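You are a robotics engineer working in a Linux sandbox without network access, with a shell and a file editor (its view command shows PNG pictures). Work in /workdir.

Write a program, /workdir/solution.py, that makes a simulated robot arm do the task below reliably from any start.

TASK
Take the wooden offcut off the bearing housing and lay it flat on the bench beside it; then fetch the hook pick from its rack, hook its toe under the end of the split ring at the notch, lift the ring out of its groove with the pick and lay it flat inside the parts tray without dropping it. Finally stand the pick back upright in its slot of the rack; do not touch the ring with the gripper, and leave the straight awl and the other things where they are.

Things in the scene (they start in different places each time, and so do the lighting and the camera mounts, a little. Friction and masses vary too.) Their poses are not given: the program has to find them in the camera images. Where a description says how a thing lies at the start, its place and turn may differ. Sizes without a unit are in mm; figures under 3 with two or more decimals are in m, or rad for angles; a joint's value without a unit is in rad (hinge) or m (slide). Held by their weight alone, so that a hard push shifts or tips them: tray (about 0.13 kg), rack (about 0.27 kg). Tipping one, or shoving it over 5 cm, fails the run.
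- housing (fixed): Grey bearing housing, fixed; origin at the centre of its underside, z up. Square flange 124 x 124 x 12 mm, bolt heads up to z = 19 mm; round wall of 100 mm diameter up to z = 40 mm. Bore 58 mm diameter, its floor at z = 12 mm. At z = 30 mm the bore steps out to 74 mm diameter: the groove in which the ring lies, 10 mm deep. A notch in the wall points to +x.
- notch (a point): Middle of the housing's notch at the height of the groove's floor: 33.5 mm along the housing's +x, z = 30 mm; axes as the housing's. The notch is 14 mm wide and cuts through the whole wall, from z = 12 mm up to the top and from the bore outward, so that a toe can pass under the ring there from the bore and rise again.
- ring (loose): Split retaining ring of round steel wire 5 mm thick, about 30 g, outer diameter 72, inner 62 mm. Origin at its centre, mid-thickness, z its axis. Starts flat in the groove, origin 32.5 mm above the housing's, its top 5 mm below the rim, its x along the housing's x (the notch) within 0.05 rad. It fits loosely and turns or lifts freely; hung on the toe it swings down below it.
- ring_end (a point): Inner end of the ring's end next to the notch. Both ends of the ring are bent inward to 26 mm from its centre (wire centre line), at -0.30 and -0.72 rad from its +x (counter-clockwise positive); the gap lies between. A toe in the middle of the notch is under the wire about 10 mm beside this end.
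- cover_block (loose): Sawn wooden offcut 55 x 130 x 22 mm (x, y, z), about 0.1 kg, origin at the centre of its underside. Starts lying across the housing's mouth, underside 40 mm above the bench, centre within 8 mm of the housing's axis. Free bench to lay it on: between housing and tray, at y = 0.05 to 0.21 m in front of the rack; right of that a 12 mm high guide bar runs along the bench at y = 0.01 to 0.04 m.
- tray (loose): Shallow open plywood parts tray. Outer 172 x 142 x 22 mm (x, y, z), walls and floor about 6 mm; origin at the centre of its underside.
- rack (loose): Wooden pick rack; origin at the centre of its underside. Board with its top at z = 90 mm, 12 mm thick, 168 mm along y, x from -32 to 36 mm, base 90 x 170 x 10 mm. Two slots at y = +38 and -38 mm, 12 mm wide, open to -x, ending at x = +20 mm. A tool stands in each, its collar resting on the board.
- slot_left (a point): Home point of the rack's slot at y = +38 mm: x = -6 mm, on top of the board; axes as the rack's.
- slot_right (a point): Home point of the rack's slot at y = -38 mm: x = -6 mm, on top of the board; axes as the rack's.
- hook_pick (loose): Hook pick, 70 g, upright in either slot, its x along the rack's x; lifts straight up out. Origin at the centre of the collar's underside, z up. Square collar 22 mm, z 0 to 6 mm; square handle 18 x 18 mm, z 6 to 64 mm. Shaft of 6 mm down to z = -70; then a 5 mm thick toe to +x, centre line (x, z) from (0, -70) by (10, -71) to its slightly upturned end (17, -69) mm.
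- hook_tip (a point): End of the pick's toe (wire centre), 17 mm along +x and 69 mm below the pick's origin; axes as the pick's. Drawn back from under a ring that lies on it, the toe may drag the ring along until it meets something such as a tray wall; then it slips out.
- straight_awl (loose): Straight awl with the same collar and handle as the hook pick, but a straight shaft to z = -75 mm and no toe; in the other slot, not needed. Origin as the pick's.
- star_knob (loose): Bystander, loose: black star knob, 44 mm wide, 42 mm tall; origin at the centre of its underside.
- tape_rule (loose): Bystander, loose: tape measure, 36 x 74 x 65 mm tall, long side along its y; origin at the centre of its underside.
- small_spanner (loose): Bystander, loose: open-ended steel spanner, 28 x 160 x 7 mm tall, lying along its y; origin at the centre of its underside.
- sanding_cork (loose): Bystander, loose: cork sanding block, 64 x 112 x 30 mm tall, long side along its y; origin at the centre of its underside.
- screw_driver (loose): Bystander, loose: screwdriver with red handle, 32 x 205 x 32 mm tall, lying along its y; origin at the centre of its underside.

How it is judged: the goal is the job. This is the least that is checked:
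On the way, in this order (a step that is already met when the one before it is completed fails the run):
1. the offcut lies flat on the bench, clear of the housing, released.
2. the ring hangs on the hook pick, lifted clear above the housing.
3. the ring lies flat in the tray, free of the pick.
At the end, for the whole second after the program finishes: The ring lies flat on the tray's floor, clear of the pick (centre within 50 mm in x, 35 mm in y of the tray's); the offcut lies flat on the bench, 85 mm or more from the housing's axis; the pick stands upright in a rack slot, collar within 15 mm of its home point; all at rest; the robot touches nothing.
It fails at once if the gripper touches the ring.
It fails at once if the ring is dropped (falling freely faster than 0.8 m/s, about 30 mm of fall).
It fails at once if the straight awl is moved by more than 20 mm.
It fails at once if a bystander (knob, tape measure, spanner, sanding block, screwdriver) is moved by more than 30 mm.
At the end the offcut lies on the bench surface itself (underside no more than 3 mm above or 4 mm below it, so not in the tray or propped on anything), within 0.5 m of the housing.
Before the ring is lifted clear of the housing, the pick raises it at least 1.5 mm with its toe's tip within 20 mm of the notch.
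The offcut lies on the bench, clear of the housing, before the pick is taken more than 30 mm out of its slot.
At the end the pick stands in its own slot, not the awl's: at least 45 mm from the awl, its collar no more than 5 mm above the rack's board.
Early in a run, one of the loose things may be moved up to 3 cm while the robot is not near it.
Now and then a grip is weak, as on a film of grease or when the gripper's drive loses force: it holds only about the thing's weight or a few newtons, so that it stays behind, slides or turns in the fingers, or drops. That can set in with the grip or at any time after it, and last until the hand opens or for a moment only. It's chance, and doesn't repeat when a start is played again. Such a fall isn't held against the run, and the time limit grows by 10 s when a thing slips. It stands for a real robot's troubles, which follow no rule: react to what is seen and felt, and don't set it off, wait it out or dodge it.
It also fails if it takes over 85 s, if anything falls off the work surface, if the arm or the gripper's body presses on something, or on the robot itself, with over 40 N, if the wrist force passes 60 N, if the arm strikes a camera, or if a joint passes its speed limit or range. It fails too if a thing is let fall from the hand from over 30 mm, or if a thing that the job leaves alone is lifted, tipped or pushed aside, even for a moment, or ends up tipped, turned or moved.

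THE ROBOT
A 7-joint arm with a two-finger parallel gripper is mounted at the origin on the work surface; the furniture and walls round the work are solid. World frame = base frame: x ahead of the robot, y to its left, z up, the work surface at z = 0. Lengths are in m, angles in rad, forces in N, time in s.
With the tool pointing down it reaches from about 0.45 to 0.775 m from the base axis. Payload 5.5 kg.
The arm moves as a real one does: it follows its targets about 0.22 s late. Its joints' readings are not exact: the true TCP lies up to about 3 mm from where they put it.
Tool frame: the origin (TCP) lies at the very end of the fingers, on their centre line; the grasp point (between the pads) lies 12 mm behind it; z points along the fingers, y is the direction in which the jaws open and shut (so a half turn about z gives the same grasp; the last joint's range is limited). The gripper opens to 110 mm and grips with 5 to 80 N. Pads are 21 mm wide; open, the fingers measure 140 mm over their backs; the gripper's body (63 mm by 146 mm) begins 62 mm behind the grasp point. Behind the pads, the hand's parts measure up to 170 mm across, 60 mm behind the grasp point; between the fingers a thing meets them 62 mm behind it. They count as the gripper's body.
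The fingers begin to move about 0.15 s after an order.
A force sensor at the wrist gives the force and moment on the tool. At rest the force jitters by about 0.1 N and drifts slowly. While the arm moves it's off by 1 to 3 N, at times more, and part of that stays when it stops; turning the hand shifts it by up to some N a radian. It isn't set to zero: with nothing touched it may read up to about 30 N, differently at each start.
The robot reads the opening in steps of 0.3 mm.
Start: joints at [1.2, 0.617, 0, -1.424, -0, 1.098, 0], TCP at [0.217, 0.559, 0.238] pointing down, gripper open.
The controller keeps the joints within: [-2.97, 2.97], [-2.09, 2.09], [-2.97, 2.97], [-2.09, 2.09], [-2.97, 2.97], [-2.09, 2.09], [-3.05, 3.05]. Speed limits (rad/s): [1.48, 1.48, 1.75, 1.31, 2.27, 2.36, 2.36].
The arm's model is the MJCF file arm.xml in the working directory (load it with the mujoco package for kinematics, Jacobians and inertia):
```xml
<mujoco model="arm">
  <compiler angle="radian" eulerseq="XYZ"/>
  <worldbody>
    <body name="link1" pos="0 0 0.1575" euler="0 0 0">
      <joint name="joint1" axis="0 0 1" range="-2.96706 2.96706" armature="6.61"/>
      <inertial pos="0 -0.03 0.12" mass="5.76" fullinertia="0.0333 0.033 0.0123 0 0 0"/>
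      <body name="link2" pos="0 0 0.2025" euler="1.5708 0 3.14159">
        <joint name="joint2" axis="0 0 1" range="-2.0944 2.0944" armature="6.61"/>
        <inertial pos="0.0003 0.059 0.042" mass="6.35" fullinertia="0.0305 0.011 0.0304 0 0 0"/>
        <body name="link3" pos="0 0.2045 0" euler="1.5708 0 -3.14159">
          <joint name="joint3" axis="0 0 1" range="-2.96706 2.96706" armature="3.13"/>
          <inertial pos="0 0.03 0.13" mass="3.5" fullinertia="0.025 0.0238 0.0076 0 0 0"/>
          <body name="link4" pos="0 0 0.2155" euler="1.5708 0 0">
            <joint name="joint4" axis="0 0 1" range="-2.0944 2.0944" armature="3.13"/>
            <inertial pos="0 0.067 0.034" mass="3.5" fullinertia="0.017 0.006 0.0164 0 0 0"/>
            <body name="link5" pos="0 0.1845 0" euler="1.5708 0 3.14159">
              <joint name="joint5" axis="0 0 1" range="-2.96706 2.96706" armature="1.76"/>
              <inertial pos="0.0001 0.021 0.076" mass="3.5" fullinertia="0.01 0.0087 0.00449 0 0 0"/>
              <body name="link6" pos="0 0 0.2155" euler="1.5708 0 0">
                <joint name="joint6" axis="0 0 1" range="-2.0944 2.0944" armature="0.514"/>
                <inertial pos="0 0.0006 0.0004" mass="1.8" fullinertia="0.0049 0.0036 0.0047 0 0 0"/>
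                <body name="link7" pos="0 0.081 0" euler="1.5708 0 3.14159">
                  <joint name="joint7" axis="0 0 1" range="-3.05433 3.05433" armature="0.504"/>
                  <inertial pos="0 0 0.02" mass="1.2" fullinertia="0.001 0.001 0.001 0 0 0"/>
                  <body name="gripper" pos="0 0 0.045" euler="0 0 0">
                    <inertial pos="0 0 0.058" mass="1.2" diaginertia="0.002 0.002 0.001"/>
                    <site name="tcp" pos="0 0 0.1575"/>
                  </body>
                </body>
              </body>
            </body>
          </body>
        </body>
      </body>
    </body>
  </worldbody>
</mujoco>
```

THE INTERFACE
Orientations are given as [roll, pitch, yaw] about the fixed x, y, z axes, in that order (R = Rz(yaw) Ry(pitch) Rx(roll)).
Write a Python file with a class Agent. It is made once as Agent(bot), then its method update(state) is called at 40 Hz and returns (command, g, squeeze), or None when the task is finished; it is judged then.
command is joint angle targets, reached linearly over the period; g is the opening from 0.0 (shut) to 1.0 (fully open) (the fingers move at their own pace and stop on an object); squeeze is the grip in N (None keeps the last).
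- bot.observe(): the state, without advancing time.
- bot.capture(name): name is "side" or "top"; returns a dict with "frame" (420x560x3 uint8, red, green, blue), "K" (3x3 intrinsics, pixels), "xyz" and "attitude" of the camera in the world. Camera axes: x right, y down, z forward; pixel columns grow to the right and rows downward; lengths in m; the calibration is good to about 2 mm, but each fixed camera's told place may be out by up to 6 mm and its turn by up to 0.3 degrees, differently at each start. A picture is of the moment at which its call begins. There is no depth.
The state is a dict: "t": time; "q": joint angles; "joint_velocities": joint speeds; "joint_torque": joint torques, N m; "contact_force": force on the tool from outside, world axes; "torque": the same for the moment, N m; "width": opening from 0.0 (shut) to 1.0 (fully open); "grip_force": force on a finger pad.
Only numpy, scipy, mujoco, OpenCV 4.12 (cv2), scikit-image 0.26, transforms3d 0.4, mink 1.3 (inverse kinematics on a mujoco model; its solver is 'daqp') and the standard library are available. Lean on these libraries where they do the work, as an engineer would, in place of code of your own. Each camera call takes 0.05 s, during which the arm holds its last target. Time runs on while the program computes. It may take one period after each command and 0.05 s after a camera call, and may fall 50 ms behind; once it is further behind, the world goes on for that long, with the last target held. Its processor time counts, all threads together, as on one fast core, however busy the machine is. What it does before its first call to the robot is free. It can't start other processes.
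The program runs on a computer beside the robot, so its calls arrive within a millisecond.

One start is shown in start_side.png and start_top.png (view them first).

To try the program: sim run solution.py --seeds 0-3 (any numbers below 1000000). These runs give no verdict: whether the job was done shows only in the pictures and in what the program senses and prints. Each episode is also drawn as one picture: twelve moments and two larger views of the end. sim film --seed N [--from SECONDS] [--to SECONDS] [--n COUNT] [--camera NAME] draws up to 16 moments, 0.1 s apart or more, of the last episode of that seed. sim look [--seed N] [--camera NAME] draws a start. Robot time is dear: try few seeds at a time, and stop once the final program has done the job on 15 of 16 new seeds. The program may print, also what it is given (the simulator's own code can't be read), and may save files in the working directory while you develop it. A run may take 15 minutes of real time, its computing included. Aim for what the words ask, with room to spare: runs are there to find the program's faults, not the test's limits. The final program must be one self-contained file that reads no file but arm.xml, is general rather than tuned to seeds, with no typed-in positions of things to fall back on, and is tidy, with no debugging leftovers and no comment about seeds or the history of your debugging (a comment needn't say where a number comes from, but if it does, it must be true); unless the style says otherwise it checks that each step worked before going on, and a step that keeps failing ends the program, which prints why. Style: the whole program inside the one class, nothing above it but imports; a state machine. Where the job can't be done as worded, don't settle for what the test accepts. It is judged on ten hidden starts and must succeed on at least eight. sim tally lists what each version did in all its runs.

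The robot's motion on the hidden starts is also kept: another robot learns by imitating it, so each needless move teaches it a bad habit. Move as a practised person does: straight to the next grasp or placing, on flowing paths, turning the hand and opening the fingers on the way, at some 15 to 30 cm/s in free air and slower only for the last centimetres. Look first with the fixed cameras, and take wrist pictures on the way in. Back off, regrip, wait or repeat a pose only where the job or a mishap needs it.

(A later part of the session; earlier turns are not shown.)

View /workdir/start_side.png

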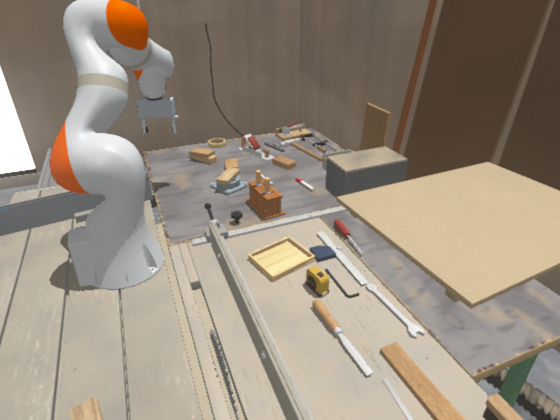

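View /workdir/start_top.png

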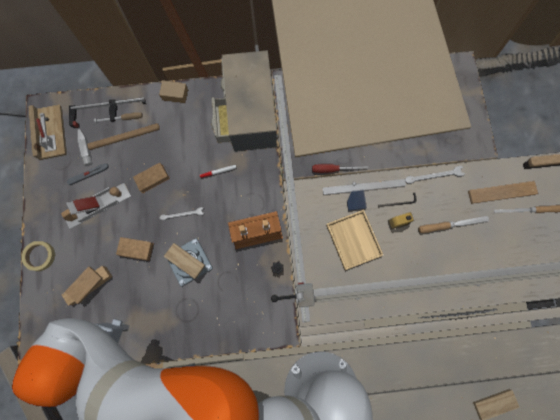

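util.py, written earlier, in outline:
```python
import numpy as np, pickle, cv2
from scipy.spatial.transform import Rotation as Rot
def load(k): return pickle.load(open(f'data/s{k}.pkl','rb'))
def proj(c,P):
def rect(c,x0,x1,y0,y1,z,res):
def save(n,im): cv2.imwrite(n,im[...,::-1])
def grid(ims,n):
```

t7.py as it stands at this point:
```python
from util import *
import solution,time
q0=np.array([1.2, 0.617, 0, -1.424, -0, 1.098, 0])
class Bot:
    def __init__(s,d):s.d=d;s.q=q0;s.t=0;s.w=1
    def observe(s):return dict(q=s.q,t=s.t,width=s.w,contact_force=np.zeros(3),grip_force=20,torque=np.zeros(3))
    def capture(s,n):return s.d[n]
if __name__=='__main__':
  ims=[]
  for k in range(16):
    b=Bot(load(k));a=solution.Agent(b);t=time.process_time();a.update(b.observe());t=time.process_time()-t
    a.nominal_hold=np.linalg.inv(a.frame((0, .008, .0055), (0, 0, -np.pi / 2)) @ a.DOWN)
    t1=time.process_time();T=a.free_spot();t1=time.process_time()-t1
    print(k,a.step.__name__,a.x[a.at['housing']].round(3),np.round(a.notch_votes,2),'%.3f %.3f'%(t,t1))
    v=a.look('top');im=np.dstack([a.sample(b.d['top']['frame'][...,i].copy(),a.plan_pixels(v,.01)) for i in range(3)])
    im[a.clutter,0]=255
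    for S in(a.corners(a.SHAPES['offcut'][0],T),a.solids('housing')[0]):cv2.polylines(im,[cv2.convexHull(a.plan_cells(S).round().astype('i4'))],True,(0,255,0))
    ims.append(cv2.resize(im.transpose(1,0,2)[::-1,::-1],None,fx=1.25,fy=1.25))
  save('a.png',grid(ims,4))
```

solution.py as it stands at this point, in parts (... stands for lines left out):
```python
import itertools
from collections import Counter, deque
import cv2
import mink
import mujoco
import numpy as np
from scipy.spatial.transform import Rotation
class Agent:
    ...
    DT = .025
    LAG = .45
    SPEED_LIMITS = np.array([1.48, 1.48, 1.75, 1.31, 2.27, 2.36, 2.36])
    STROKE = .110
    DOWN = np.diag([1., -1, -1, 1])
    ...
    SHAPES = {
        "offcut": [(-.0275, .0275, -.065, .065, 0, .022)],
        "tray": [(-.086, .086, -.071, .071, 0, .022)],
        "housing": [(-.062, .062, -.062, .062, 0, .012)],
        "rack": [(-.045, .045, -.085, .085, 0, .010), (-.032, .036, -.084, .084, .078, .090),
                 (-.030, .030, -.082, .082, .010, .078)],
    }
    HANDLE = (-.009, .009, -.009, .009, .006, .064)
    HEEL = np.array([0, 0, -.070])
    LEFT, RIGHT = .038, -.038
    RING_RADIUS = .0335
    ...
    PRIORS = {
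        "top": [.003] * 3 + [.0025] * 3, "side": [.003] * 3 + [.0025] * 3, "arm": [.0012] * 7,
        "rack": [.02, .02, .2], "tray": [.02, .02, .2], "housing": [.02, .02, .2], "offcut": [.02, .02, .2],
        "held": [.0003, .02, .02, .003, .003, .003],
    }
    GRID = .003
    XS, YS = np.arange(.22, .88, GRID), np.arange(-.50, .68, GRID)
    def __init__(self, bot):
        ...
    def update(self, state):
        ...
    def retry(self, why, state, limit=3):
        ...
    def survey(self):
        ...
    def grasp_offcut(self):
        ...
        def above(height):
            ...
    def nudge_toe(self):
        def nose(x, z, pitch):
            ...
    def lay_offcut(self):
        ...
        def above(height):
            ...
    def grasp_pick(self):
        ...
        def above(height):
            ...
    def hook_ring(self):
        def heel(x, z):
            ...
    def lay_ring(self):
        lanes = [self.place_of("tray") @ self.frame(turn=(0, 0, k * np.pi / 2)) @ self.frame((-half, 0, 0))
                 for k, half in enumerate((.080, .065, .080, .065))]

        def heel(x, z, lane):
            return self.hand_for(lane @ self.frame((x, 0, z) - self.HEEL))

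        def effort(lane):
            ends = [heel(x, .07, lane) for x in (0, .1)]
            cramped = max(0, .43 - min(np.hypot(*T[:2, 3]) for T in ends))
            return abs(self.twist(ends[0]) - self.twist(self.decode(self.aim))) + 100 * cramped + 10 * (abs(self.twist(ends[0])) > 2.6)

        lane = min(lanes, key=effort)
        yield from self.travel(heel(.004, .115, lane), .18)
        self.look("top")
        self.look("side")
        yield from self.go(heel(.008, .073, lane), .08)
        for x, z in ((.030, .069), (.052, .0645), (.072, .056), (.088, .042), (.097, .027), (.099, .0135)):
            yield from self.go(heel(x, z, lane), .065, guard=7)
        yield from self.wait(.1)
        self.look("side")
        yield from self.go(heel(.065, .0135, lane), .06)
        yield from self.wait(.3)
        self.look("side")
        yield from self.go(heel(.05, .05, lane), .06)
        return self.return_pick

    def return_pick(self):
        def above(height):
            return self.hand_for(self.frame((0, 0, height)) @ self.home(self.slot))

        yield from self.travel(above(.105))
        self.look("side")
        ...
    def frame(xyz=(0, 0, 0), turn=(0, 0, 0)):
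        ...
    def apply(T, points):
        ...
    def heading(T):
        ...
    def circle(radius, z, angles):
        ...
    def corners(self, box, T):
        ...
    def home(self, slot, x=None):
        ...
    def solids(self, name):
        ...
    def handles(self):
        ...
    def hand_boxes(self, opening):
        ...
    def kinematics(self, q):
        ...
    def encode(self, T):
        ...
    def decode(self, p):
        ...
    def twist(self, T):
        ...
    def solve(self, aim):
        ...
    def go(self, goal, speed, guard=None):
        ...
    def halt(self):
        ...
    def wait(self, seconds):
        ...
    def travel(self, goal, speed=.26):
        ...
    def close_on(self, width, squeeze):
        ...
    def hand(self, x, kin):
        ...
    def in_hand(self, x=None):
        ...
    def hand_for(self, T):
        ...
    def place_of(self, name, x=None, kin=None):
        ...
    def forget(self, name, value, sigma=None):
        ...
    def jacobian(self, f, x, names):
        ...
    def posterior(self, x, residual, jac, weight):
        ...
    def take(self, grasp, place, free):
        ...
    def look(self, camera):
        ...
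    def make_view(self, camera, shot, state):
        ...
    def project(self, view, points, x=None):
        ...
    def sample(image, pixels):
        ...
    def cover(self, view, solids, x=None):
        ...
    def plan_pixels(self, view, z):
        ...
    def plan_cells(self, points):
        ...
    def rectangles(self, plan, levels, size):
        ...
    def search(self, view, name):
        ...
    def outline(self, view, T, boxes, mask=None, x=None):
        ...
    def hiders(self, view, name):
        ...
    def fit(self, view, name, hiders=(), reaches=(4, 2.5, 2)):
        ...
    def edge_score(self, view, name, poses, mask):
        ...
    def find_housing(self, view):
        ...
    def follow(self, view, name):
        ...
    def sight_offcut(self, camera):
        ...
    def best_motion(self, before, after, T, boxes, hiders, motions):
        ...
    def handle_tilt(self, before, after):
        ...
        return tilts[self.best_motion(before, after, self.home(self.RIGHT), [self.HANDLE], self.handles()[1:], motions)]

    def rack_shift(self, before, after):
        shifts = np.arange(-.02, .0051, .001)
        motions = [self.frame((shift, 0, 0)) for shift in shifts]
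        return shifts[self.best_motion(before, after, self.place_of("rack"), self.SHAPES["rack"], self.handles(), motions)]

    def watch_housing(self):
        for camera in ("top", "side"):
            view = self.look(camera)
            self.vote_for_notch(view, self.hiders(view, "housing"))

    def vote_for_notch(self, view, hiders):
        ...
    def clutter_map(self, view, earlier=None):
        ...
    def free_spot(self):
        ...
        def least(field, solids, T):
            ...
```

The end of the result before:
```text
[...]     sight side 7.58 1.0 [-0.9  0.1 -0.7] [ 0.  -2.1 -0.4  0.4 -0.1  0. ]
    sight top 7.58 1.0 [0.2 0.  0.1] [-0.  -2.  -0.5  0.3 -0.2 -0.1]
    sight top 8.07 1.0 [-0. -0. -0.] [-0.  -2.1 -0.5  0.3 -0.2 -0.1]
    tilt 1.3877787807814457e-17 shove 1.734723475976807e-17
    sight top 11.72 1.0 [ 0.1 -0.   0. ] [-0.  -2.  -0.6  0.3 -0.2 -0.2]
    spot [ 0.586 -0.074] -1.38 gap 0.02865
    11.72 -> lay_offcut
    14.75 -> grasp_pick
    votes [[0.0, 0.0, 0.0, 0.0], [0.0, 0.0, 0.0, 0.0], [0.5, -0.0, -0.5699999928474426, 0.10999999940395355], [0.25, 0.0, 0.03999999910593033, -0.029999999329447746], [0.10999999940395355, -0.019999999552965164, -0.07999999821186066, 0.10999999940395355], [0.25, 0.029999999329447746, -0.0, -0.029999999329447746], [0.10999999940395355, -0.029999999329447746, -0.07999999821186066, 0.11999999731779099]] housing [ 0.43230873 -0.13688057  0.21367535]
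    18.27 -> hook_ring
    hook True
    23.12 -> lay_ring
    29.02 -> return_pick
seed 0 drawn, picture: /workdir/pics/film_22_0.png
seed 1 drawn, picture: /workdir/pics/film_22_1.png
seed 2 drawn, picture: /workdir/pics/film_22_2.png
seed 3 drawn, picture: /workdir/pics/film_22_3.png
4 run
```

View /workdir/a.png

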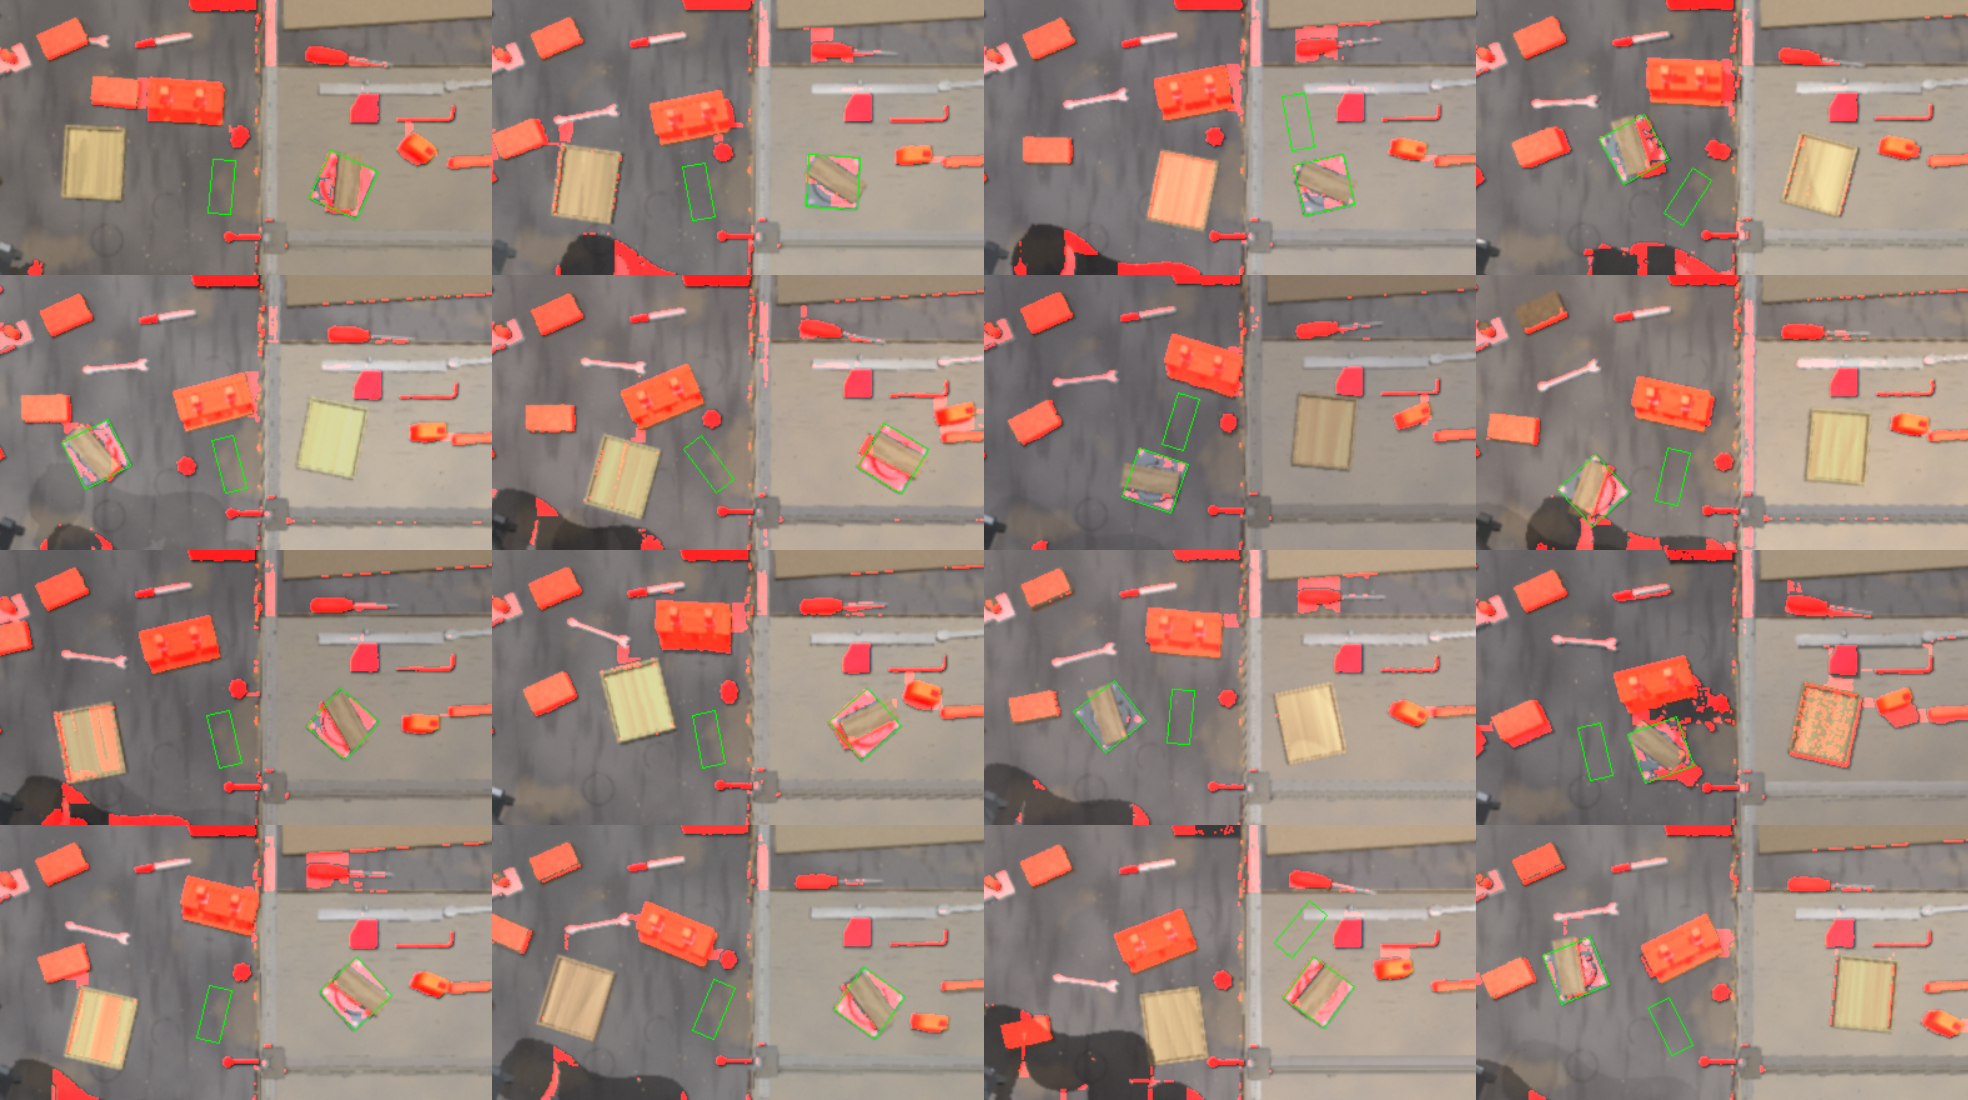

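```bash
cd /workdir; cat > view.py <<'E'
from util import *
import solution,sys
from t7 import Bot
def L(n): return pickle.load(open(f'logs/{n}.pkl','rb'))
def agent(rec=None):
    a=solution.Agent(Bot(None))
    if rec: a.x,a.cov,a.nominal_hold,a.held,a.offcut_z=rec[3].copy(),rec[4].copy(),rec[6],rec[7],rec[8]
    return a
def crop(rec,P,w=30,size=240,lab=''):
    c=proj(rec[1],P).astype(int)
    im=cv2.resize(cv2.getRectSubPix(rec[1]['frame'],(2*w+1,2*w+1),(float(c[0]),float(c[1]))),(size,size),interpolation=cv2.INTER_CUBIC)
    im=(255*(im/255)**.8).astype('u1')
    cv2.putText(im,'%.1f %s'%(rec[2]['t'],lab),(3,14),0,.45,(255,255,0),1);return im
def forces(n,out='c.png',t0=0,t1=99):
    log=[l for l in L(n)[0][:-1] if t0<=l[0]['t']<=t1];a=agent();t=[l[0]['t'] for l in log]
    p=np.array([a.kinematics(l[0]['q'])[0][:3,3] for l in log])
    sp=np.r_[0,np.linalg.norm(np.diff(p,axis=0),axis=1)/np.diff(t)]
    plot(out,t,dict(pos=p,speed=sp,f=np.array([l[0]['contact_force'] for l in log])-log[0][0]['contact_force'],q=[l[0]['q'] for l in log],w=[(l[0]['width'],l[1][1],l[0]['grip_force']/100) for l in log],tq=[l[0]['torque'] for l in log]))
if __name__=='__main__':
    rows=[]
    for n in sys.argv[1:]:
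        log,shots,x,slot=L(n);R=[]
        for rec in shots:
            if rec[0]=='side' and rec[5] in('hook_ring','lay_ring','return_pick'):
                a=agent(rec);R.append(crop(rec,a.kinematics(rec[2]['q'])[0][:3,3]-[0,0,.085],26,320,rec[5]))
        a=agent(shots[-1])
        R+= [crop(shots[-1],a.place_of(k)[:3,3],32,320) for k in('tray','housing')]
        R+=[crop(shots[-2],a.place_of('offcut')[:3,3],32,320)]
        while len(R)%6:R.append(R[0]*0)
        rows+=R
    save('a.png',grid(rows,6))
E
python view.py 44864 73567 83830; cp a.png b.png; python view.py 93721; python -c "
from view import *
forces('93721')"
```

View /workdir/b.png

View /workdir/a.png

View /workdir/c.png

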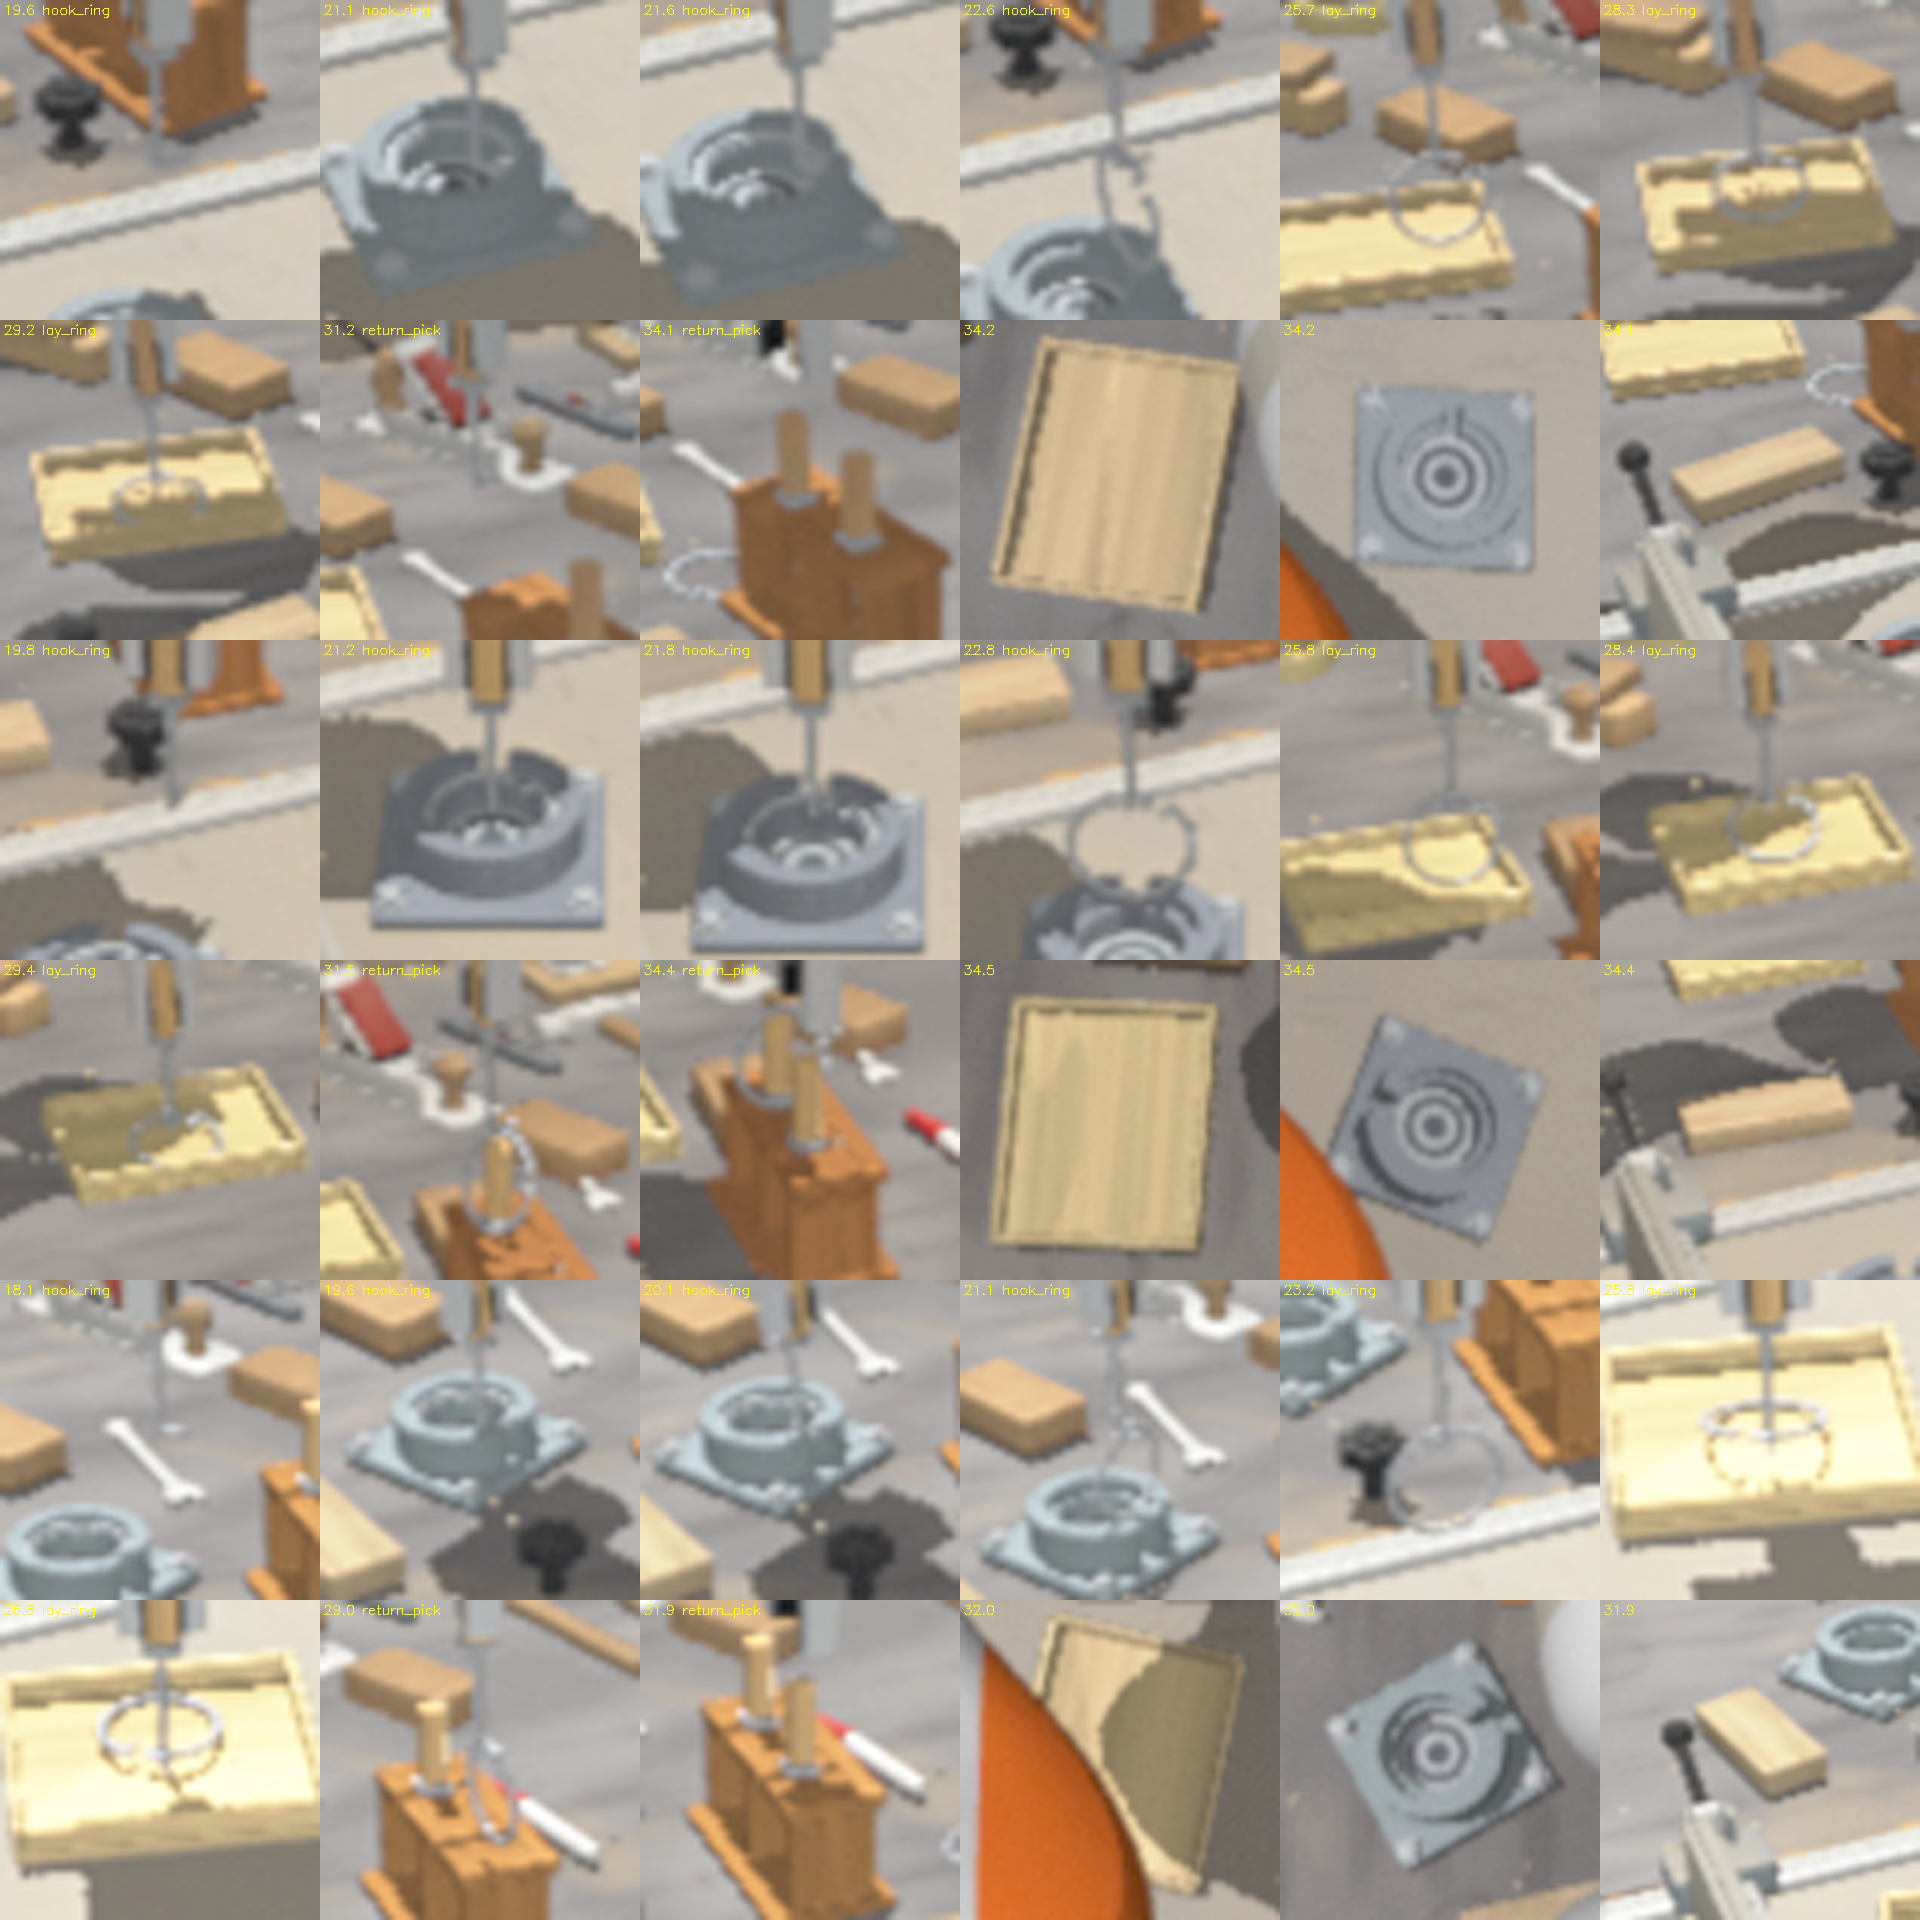

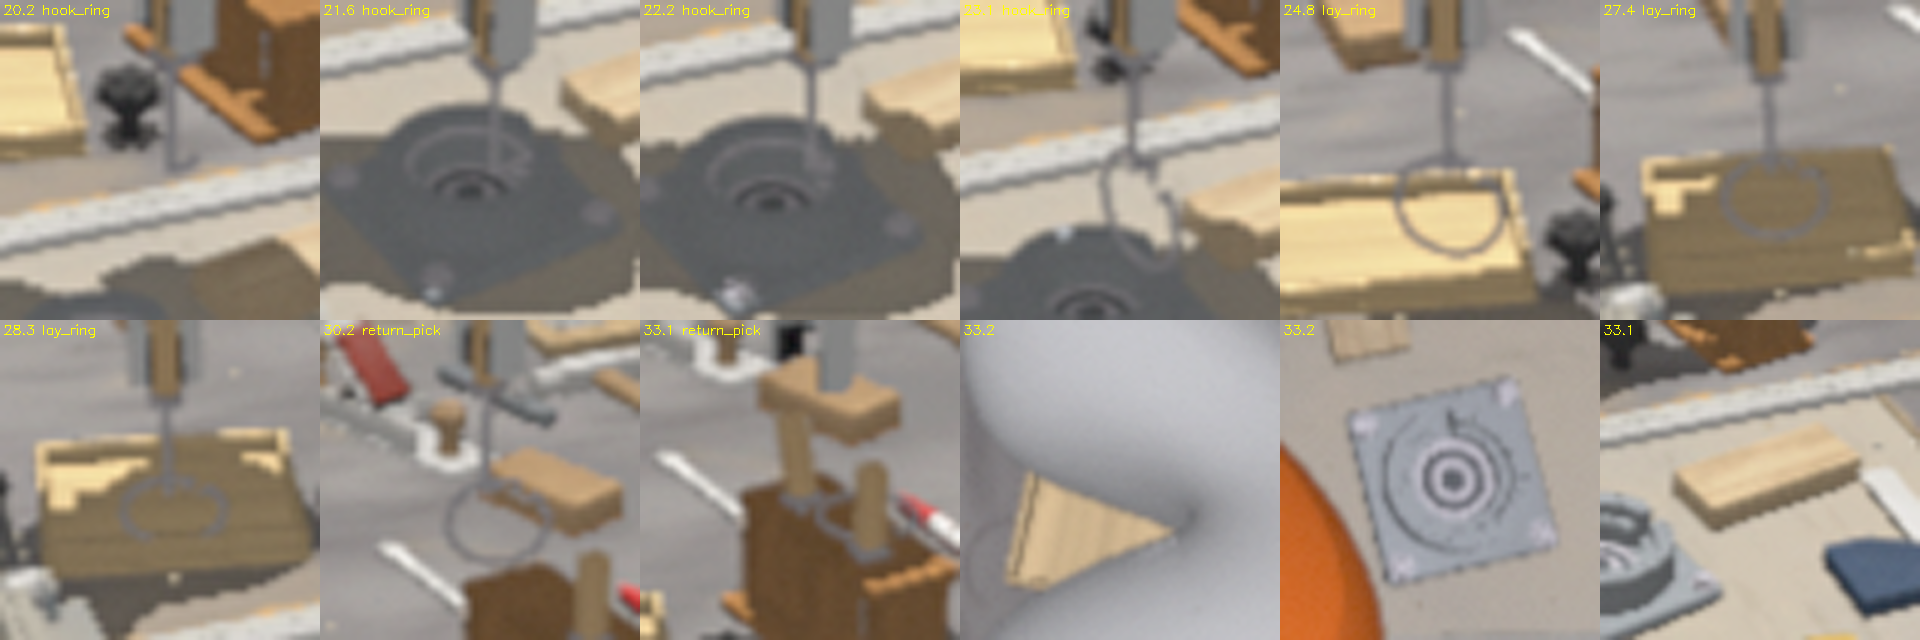

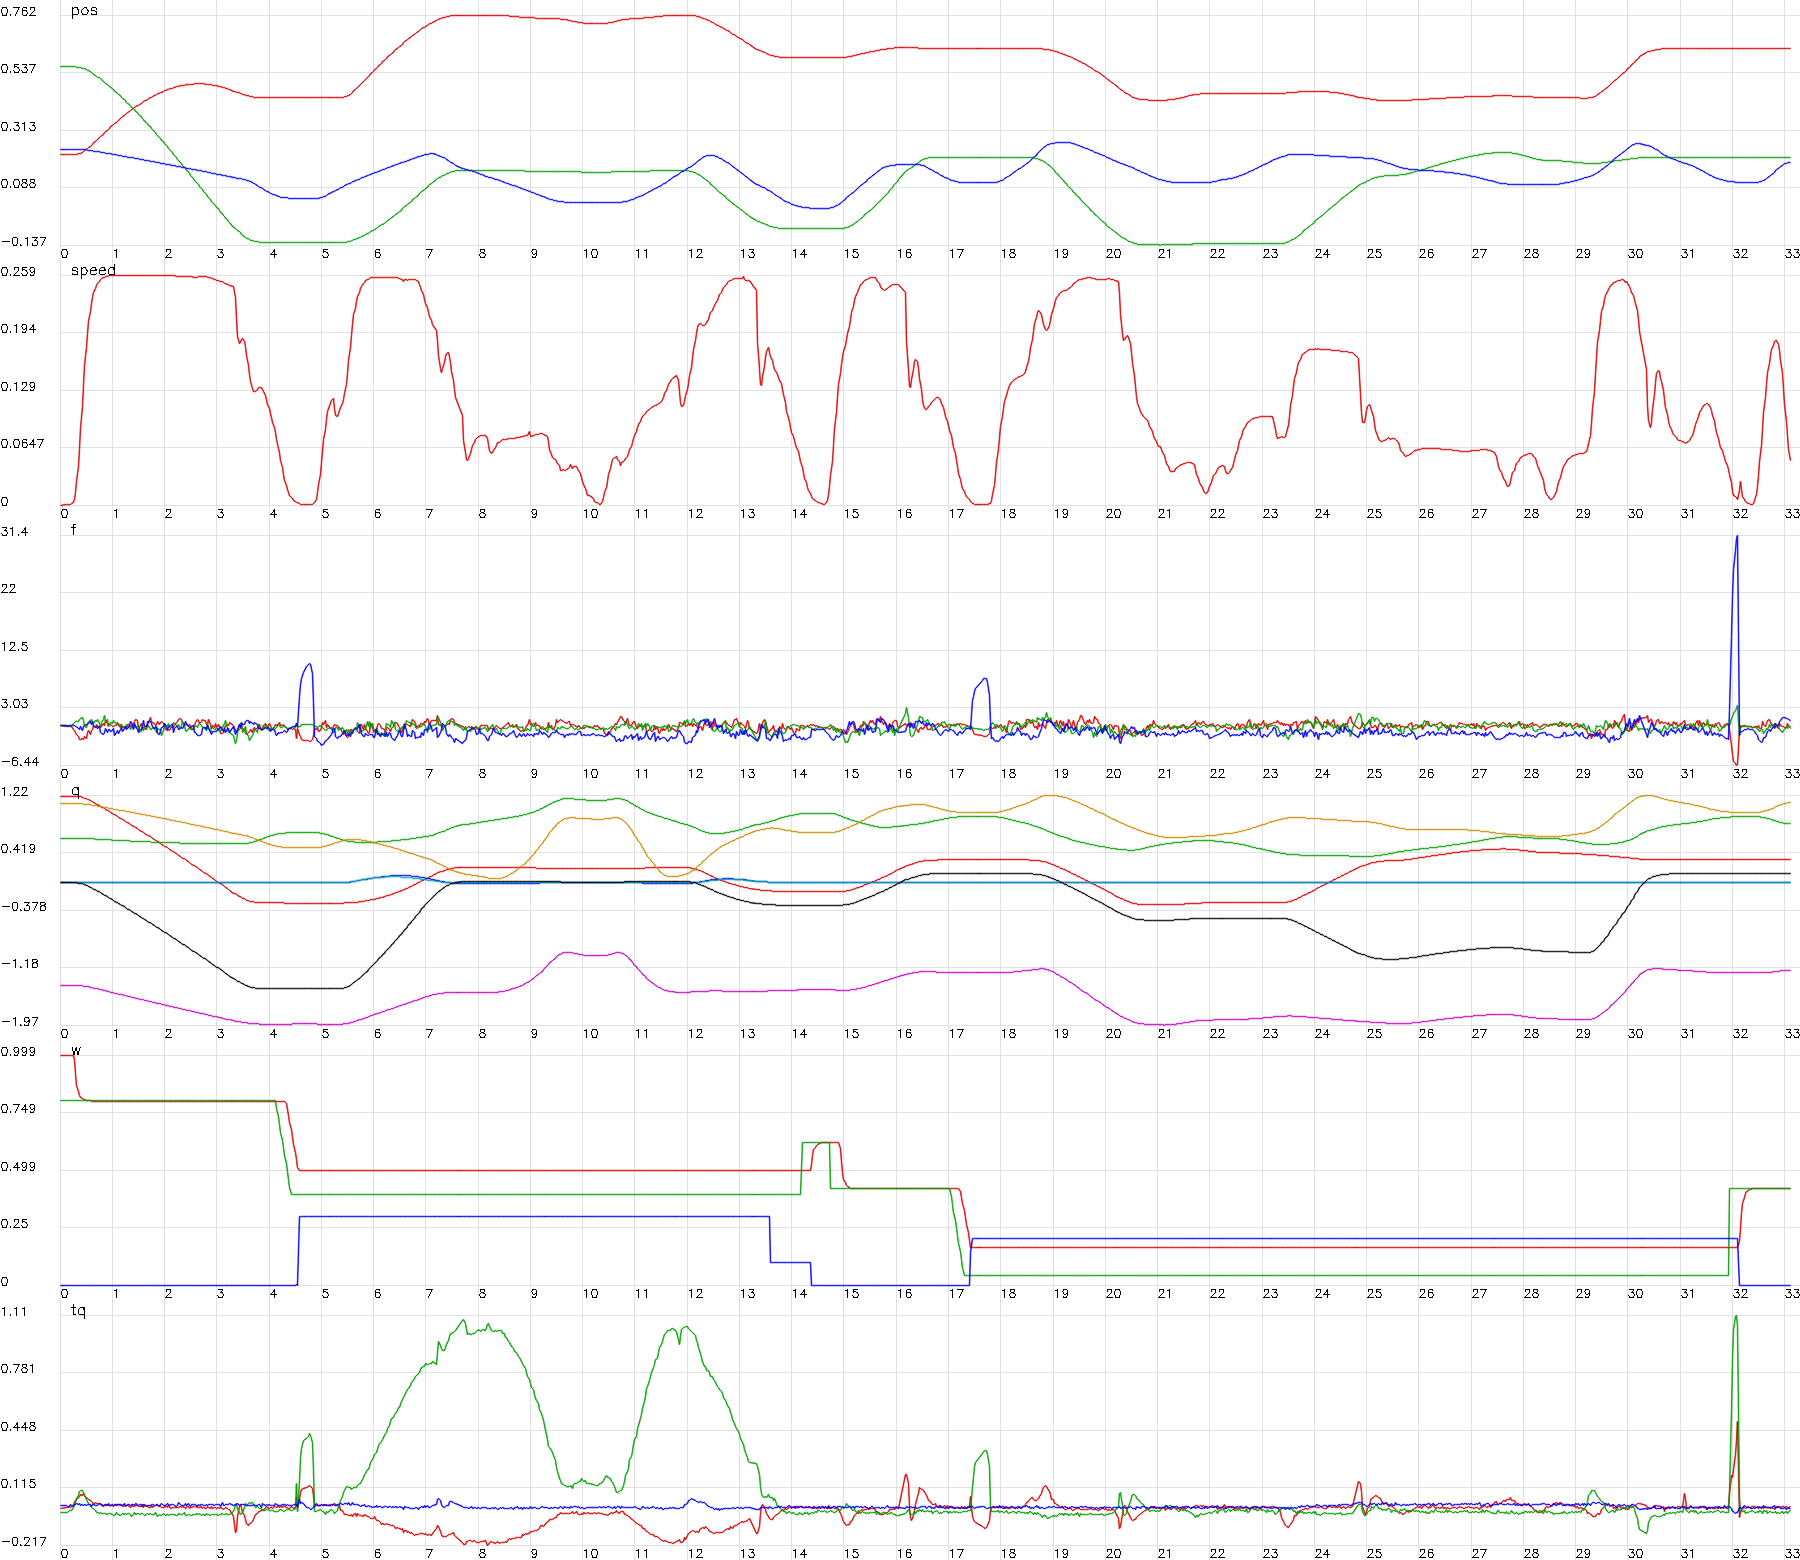

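```bash
cd /workdir; python - <<'E'
s=open('solution.py').read()
s=s.replace("    def watch_housing(self):",'''    def ring_score(self, view, poses, in_tray):
        """For each pose, the share of the ring's wire that shows as a thin line: in the tray grey on wood, else any."""
        wire = self.circle(self.RING_RADIUS, 0, np.linspace(0, 2 * np.pi, 32, endpoint=False))
        world = wire @ poses[:, :3, :3].transpose(0, 2, 1) + poses[:, None, :3, 3]
        pixels = self.project(view, world)
        along = np.roll(pixels, -1, 1) - np.roll(pixels, 1, 1)
        aside = 2 * along[..., ::-1] * (1, -1) / np.linalg.norm(along, axis=2, keepdims=True)

        def dip_and_ridge(image):
            middle = self.sample(image, pixels)
            sides = [self.sample(image, pixels + k * aside) - middle for k in (-1, 1)]
            return np.minimum(*sides), -np.maximum(*sides)

        grey = dip_and_ridge(view["warmth"])[0] / .15
        line = grey if in_tray else np.maximum(grey, np.maximum(*dip_and_ridge(view["light"])) / .1)
        return np.clip(line, 0, 1).mean(1)

    def ring_hangs(self, view):
        toe = self.place_of("held", kin=view["kin"]) @ self.frame(self.HEEL + (.007, 0, .004))
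        swings = itertools.product(np.linspace(-.16, .16, 5), np.linspace(-.24, .24, 7))
        hang = self.frame((0, 0, -self.RING_RADIUS), (0, np.pi / 2, 0))
        turns = np.array([self.frame(turn=(a, b, 0)) for a, b in swings])[:, None] @ np.array(
            [self.frame(turn=(0, 0, c)) @ hang for c in np.linspace(-.6, .6, 7)])
        shifts = np.array([self.frame((x, 0, z)) for x in (-.002, .002) for z in (-.002, .002)])
        return self.ring_score(view, (toe @ shifts[:, None, None] @ turns).reshape(-1, 4, 4), False).max()

    def ring_in_lane(self, view, lane, slopes):
        """Best score and distance from the wall of a ring that rests in the tray at one of the slopes."""
        places = list(itertools.product(np.arange(.030, .11, .0025), np.arange(-.018, .019, .003), slopes))
        poses = np.array([self.frame((x, y, .0085 + self.RING_RADIUS * slope), (0, -slope, 0)) for x, y, slope in places])
        score = self.ring_score(view, lane @ poses, True)
        return score.max(), places[score.argmax()]

    def watch_housing(self):''')
open('solution.py','w').write(s)
E
cat > t8.py <<'E'
from view import *
import time
for n in sys.argv[1:]:
    log,shots,x,slot=L(n);print(n)
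    for rec in shots:
        if rec[0]=='side' and rec[7]=='pick':
            a=agent(rec);v=a.make_view(*rec[:3]);T=a.place_of('held',kin=v['kin'])@a.frame(a.HEEL);t=time.time()
            s='%.1f %s z=%.3f hang %.2f'%(rec[2]['t'],rec[5],T[2,3],a.ring_hangs(v));s+=' (%.3f)'%(time.time()-t)
            if rec[5] in('lay_ring','return_pick'):
                if rec[5]=='lay_ring':
                    lanes=[a.place_of("tray") @ a.frame(turn=(0, 0, k * np.pi / 2)) @ a.frame((-half, 0, 0)) for k, half in enumerate((.080, .065, .080, .065))]
                    lane=max(lanes,key=lambda l:l[:3,0]@T[:3,0])
                t=time.time();sc,p=a.ring_in_lane(v,lane,(0,.15));s+=' lane %.2f %s heel %s (%.3f)'%(sc,np.round(p,3),(np.linalg.inv(lane)@T)[:3,3].round(3),time.time()-t)
            print(s)
E
python t8.py 44864 73567 83830 93721
```

```text
44864
17.1 grasp_pick z=0.020 hang 0.31 (0.004)
19.6 hook_ring z=0.105 hang 0.20 (0.003)
21.1 hook_ring z=0.021 hang 0.34 (0.004)
21.6 hook_ring z=0.029 hang 0.23 (0.004)
22.6 hook_ring z=0.100 hang 0.68 (0.003)
25.7 lay_ring z=0.117 hang 0.82 (0.003) lane 0.15 [ 0.053 -0.009  0.   ] heel [-0.037 -0.033  0.117] (0.008)
28.3 lay_ring z=0.028 hang 0.89 (0.003) lane 0.61 [ 0.083 -0.     0.15 ] heel [ 0.095 -0.     0.028] (0.007)
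29.2 lay_ring z=0.013 hang 0.56 (0.004) lane 0.73 [0.045 0.003 0.15 ] heel [ 0.069 -0.     0.013] (0.008)
31.2 return_pick z=0.172 hang 0.20 (0.003) lane 0.08 [0.03  0.009 0.   ] heel [-0.082 -0.143  0.172] (0.008)
73567
17.3 grasp_pick z=0.020 hang 0.29 (0.004)
19.8 hook_ring z=0.100 hang 0.11 (0.004)
21.2 hook_ring z=0.021 hang 0.43 (0.004)
21.8 hook_ring z=0.029 hang 0.59 (0.004)
22.8 hook_ring z=0.100 hang 0.76 (0.004)
25.8 lay_ring z=0.117 hang 0.77 (0.003) lane 0.14 [0.08  0.015 0.   ] heel [-0.045 -0.019  0.117] (0.007)
28.4 lay_ring z=0.028 hang 0.89 (0.004) lane 0.75 [ 0.085 -0.003  0.15 ] heel [ 0.095 -0.     0.028] (0.007)
29.4 lay_ring z=0.013 hang 0.62 (0.003) lane 0.83 [ 0.058 -0.     0.   ] heel [ 0.069 -0.     0.013] (0.008)
31.5 return_pick z=0.177 hang 0.77 (0.003) lane 0.05 [ 0.09  -0.015  0.   ] heel [-0.143 -0.109  0.177] (0.007)
83830
16.1 grasp_pick z=0.020 hang 0.34 (0.004)
18.1 hook_ring z=0.130 hang 0.46 (0.004)
19.6 hook_ring z=0.021 hang 0.51 (0.004)
20.1 hook_ring z=0.029 hang 0.52 (0.003)
21.1 hook_ring z=0.100 hang 0.57 (0.004)
23.2 lay_ring z=0.118 hang 0.49 (0.004) lane 0.21 [ 0.105 -0.009  0.15 ] heel [-0.045  0.008  0.118] (0.008)
25.8 lay_ring z=0.028 hang 0.42 (0.004) lane 0.38 [0.07  0.003 0.15 ] heel [0.095 0.    0.028] (0.008)
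26.8 lay_ring z=0.013 hang 0.31 (0.003) lane 0.90 [0.043 0.003 0.15 ] heel [0.069 0.    0.013] (0.008)
29.0 return_pick z=0.173 hang 0.79 (0.003) lane 0.07 [ 0.055 -0.003  0.   ] heel [-0.2    0.108  0.173] (0.007)
93721
17.6 grasp_pick z=0.020 hang 0.56 (0.003)
20.2 hook_ring z=0.107 hang 0.35 (0.004)
21.6 hook_ring z=0.021 hang 0.32 (0.003)
22.2 hook_ring z=0.029 hang 0.35 (0.004)
23.1 hook_ring z=0.100 hang 0.71 (0.003)
24.8 lay_ring z=0.119 hang 0.96 (0.003) lane 0.15 [0.032 0.009 0.15 ] heel [-0.039 -0.027  0.119] (0.008)
27.4 lay_ring z=0.028 hang 0.83 (0.004) lane 0.74 [ 0.08  -0.003  0.15 ] heel [ 0.095 -0.     0.028] (0.008)
28.3 lay_ring z=0.013 hang 0.80 (0.003) lane 0.81 [ 0.043 -0.     0.15 ] heel [ 0.069 -0.     0.013] (0.008)
30.2 return_pick z=0.175 hang 0.69 (0.004) lane 0.04 [ 0.078 -0.018  0.   ] heel [ 0.108 -0.153  0.175] (0.008)
```

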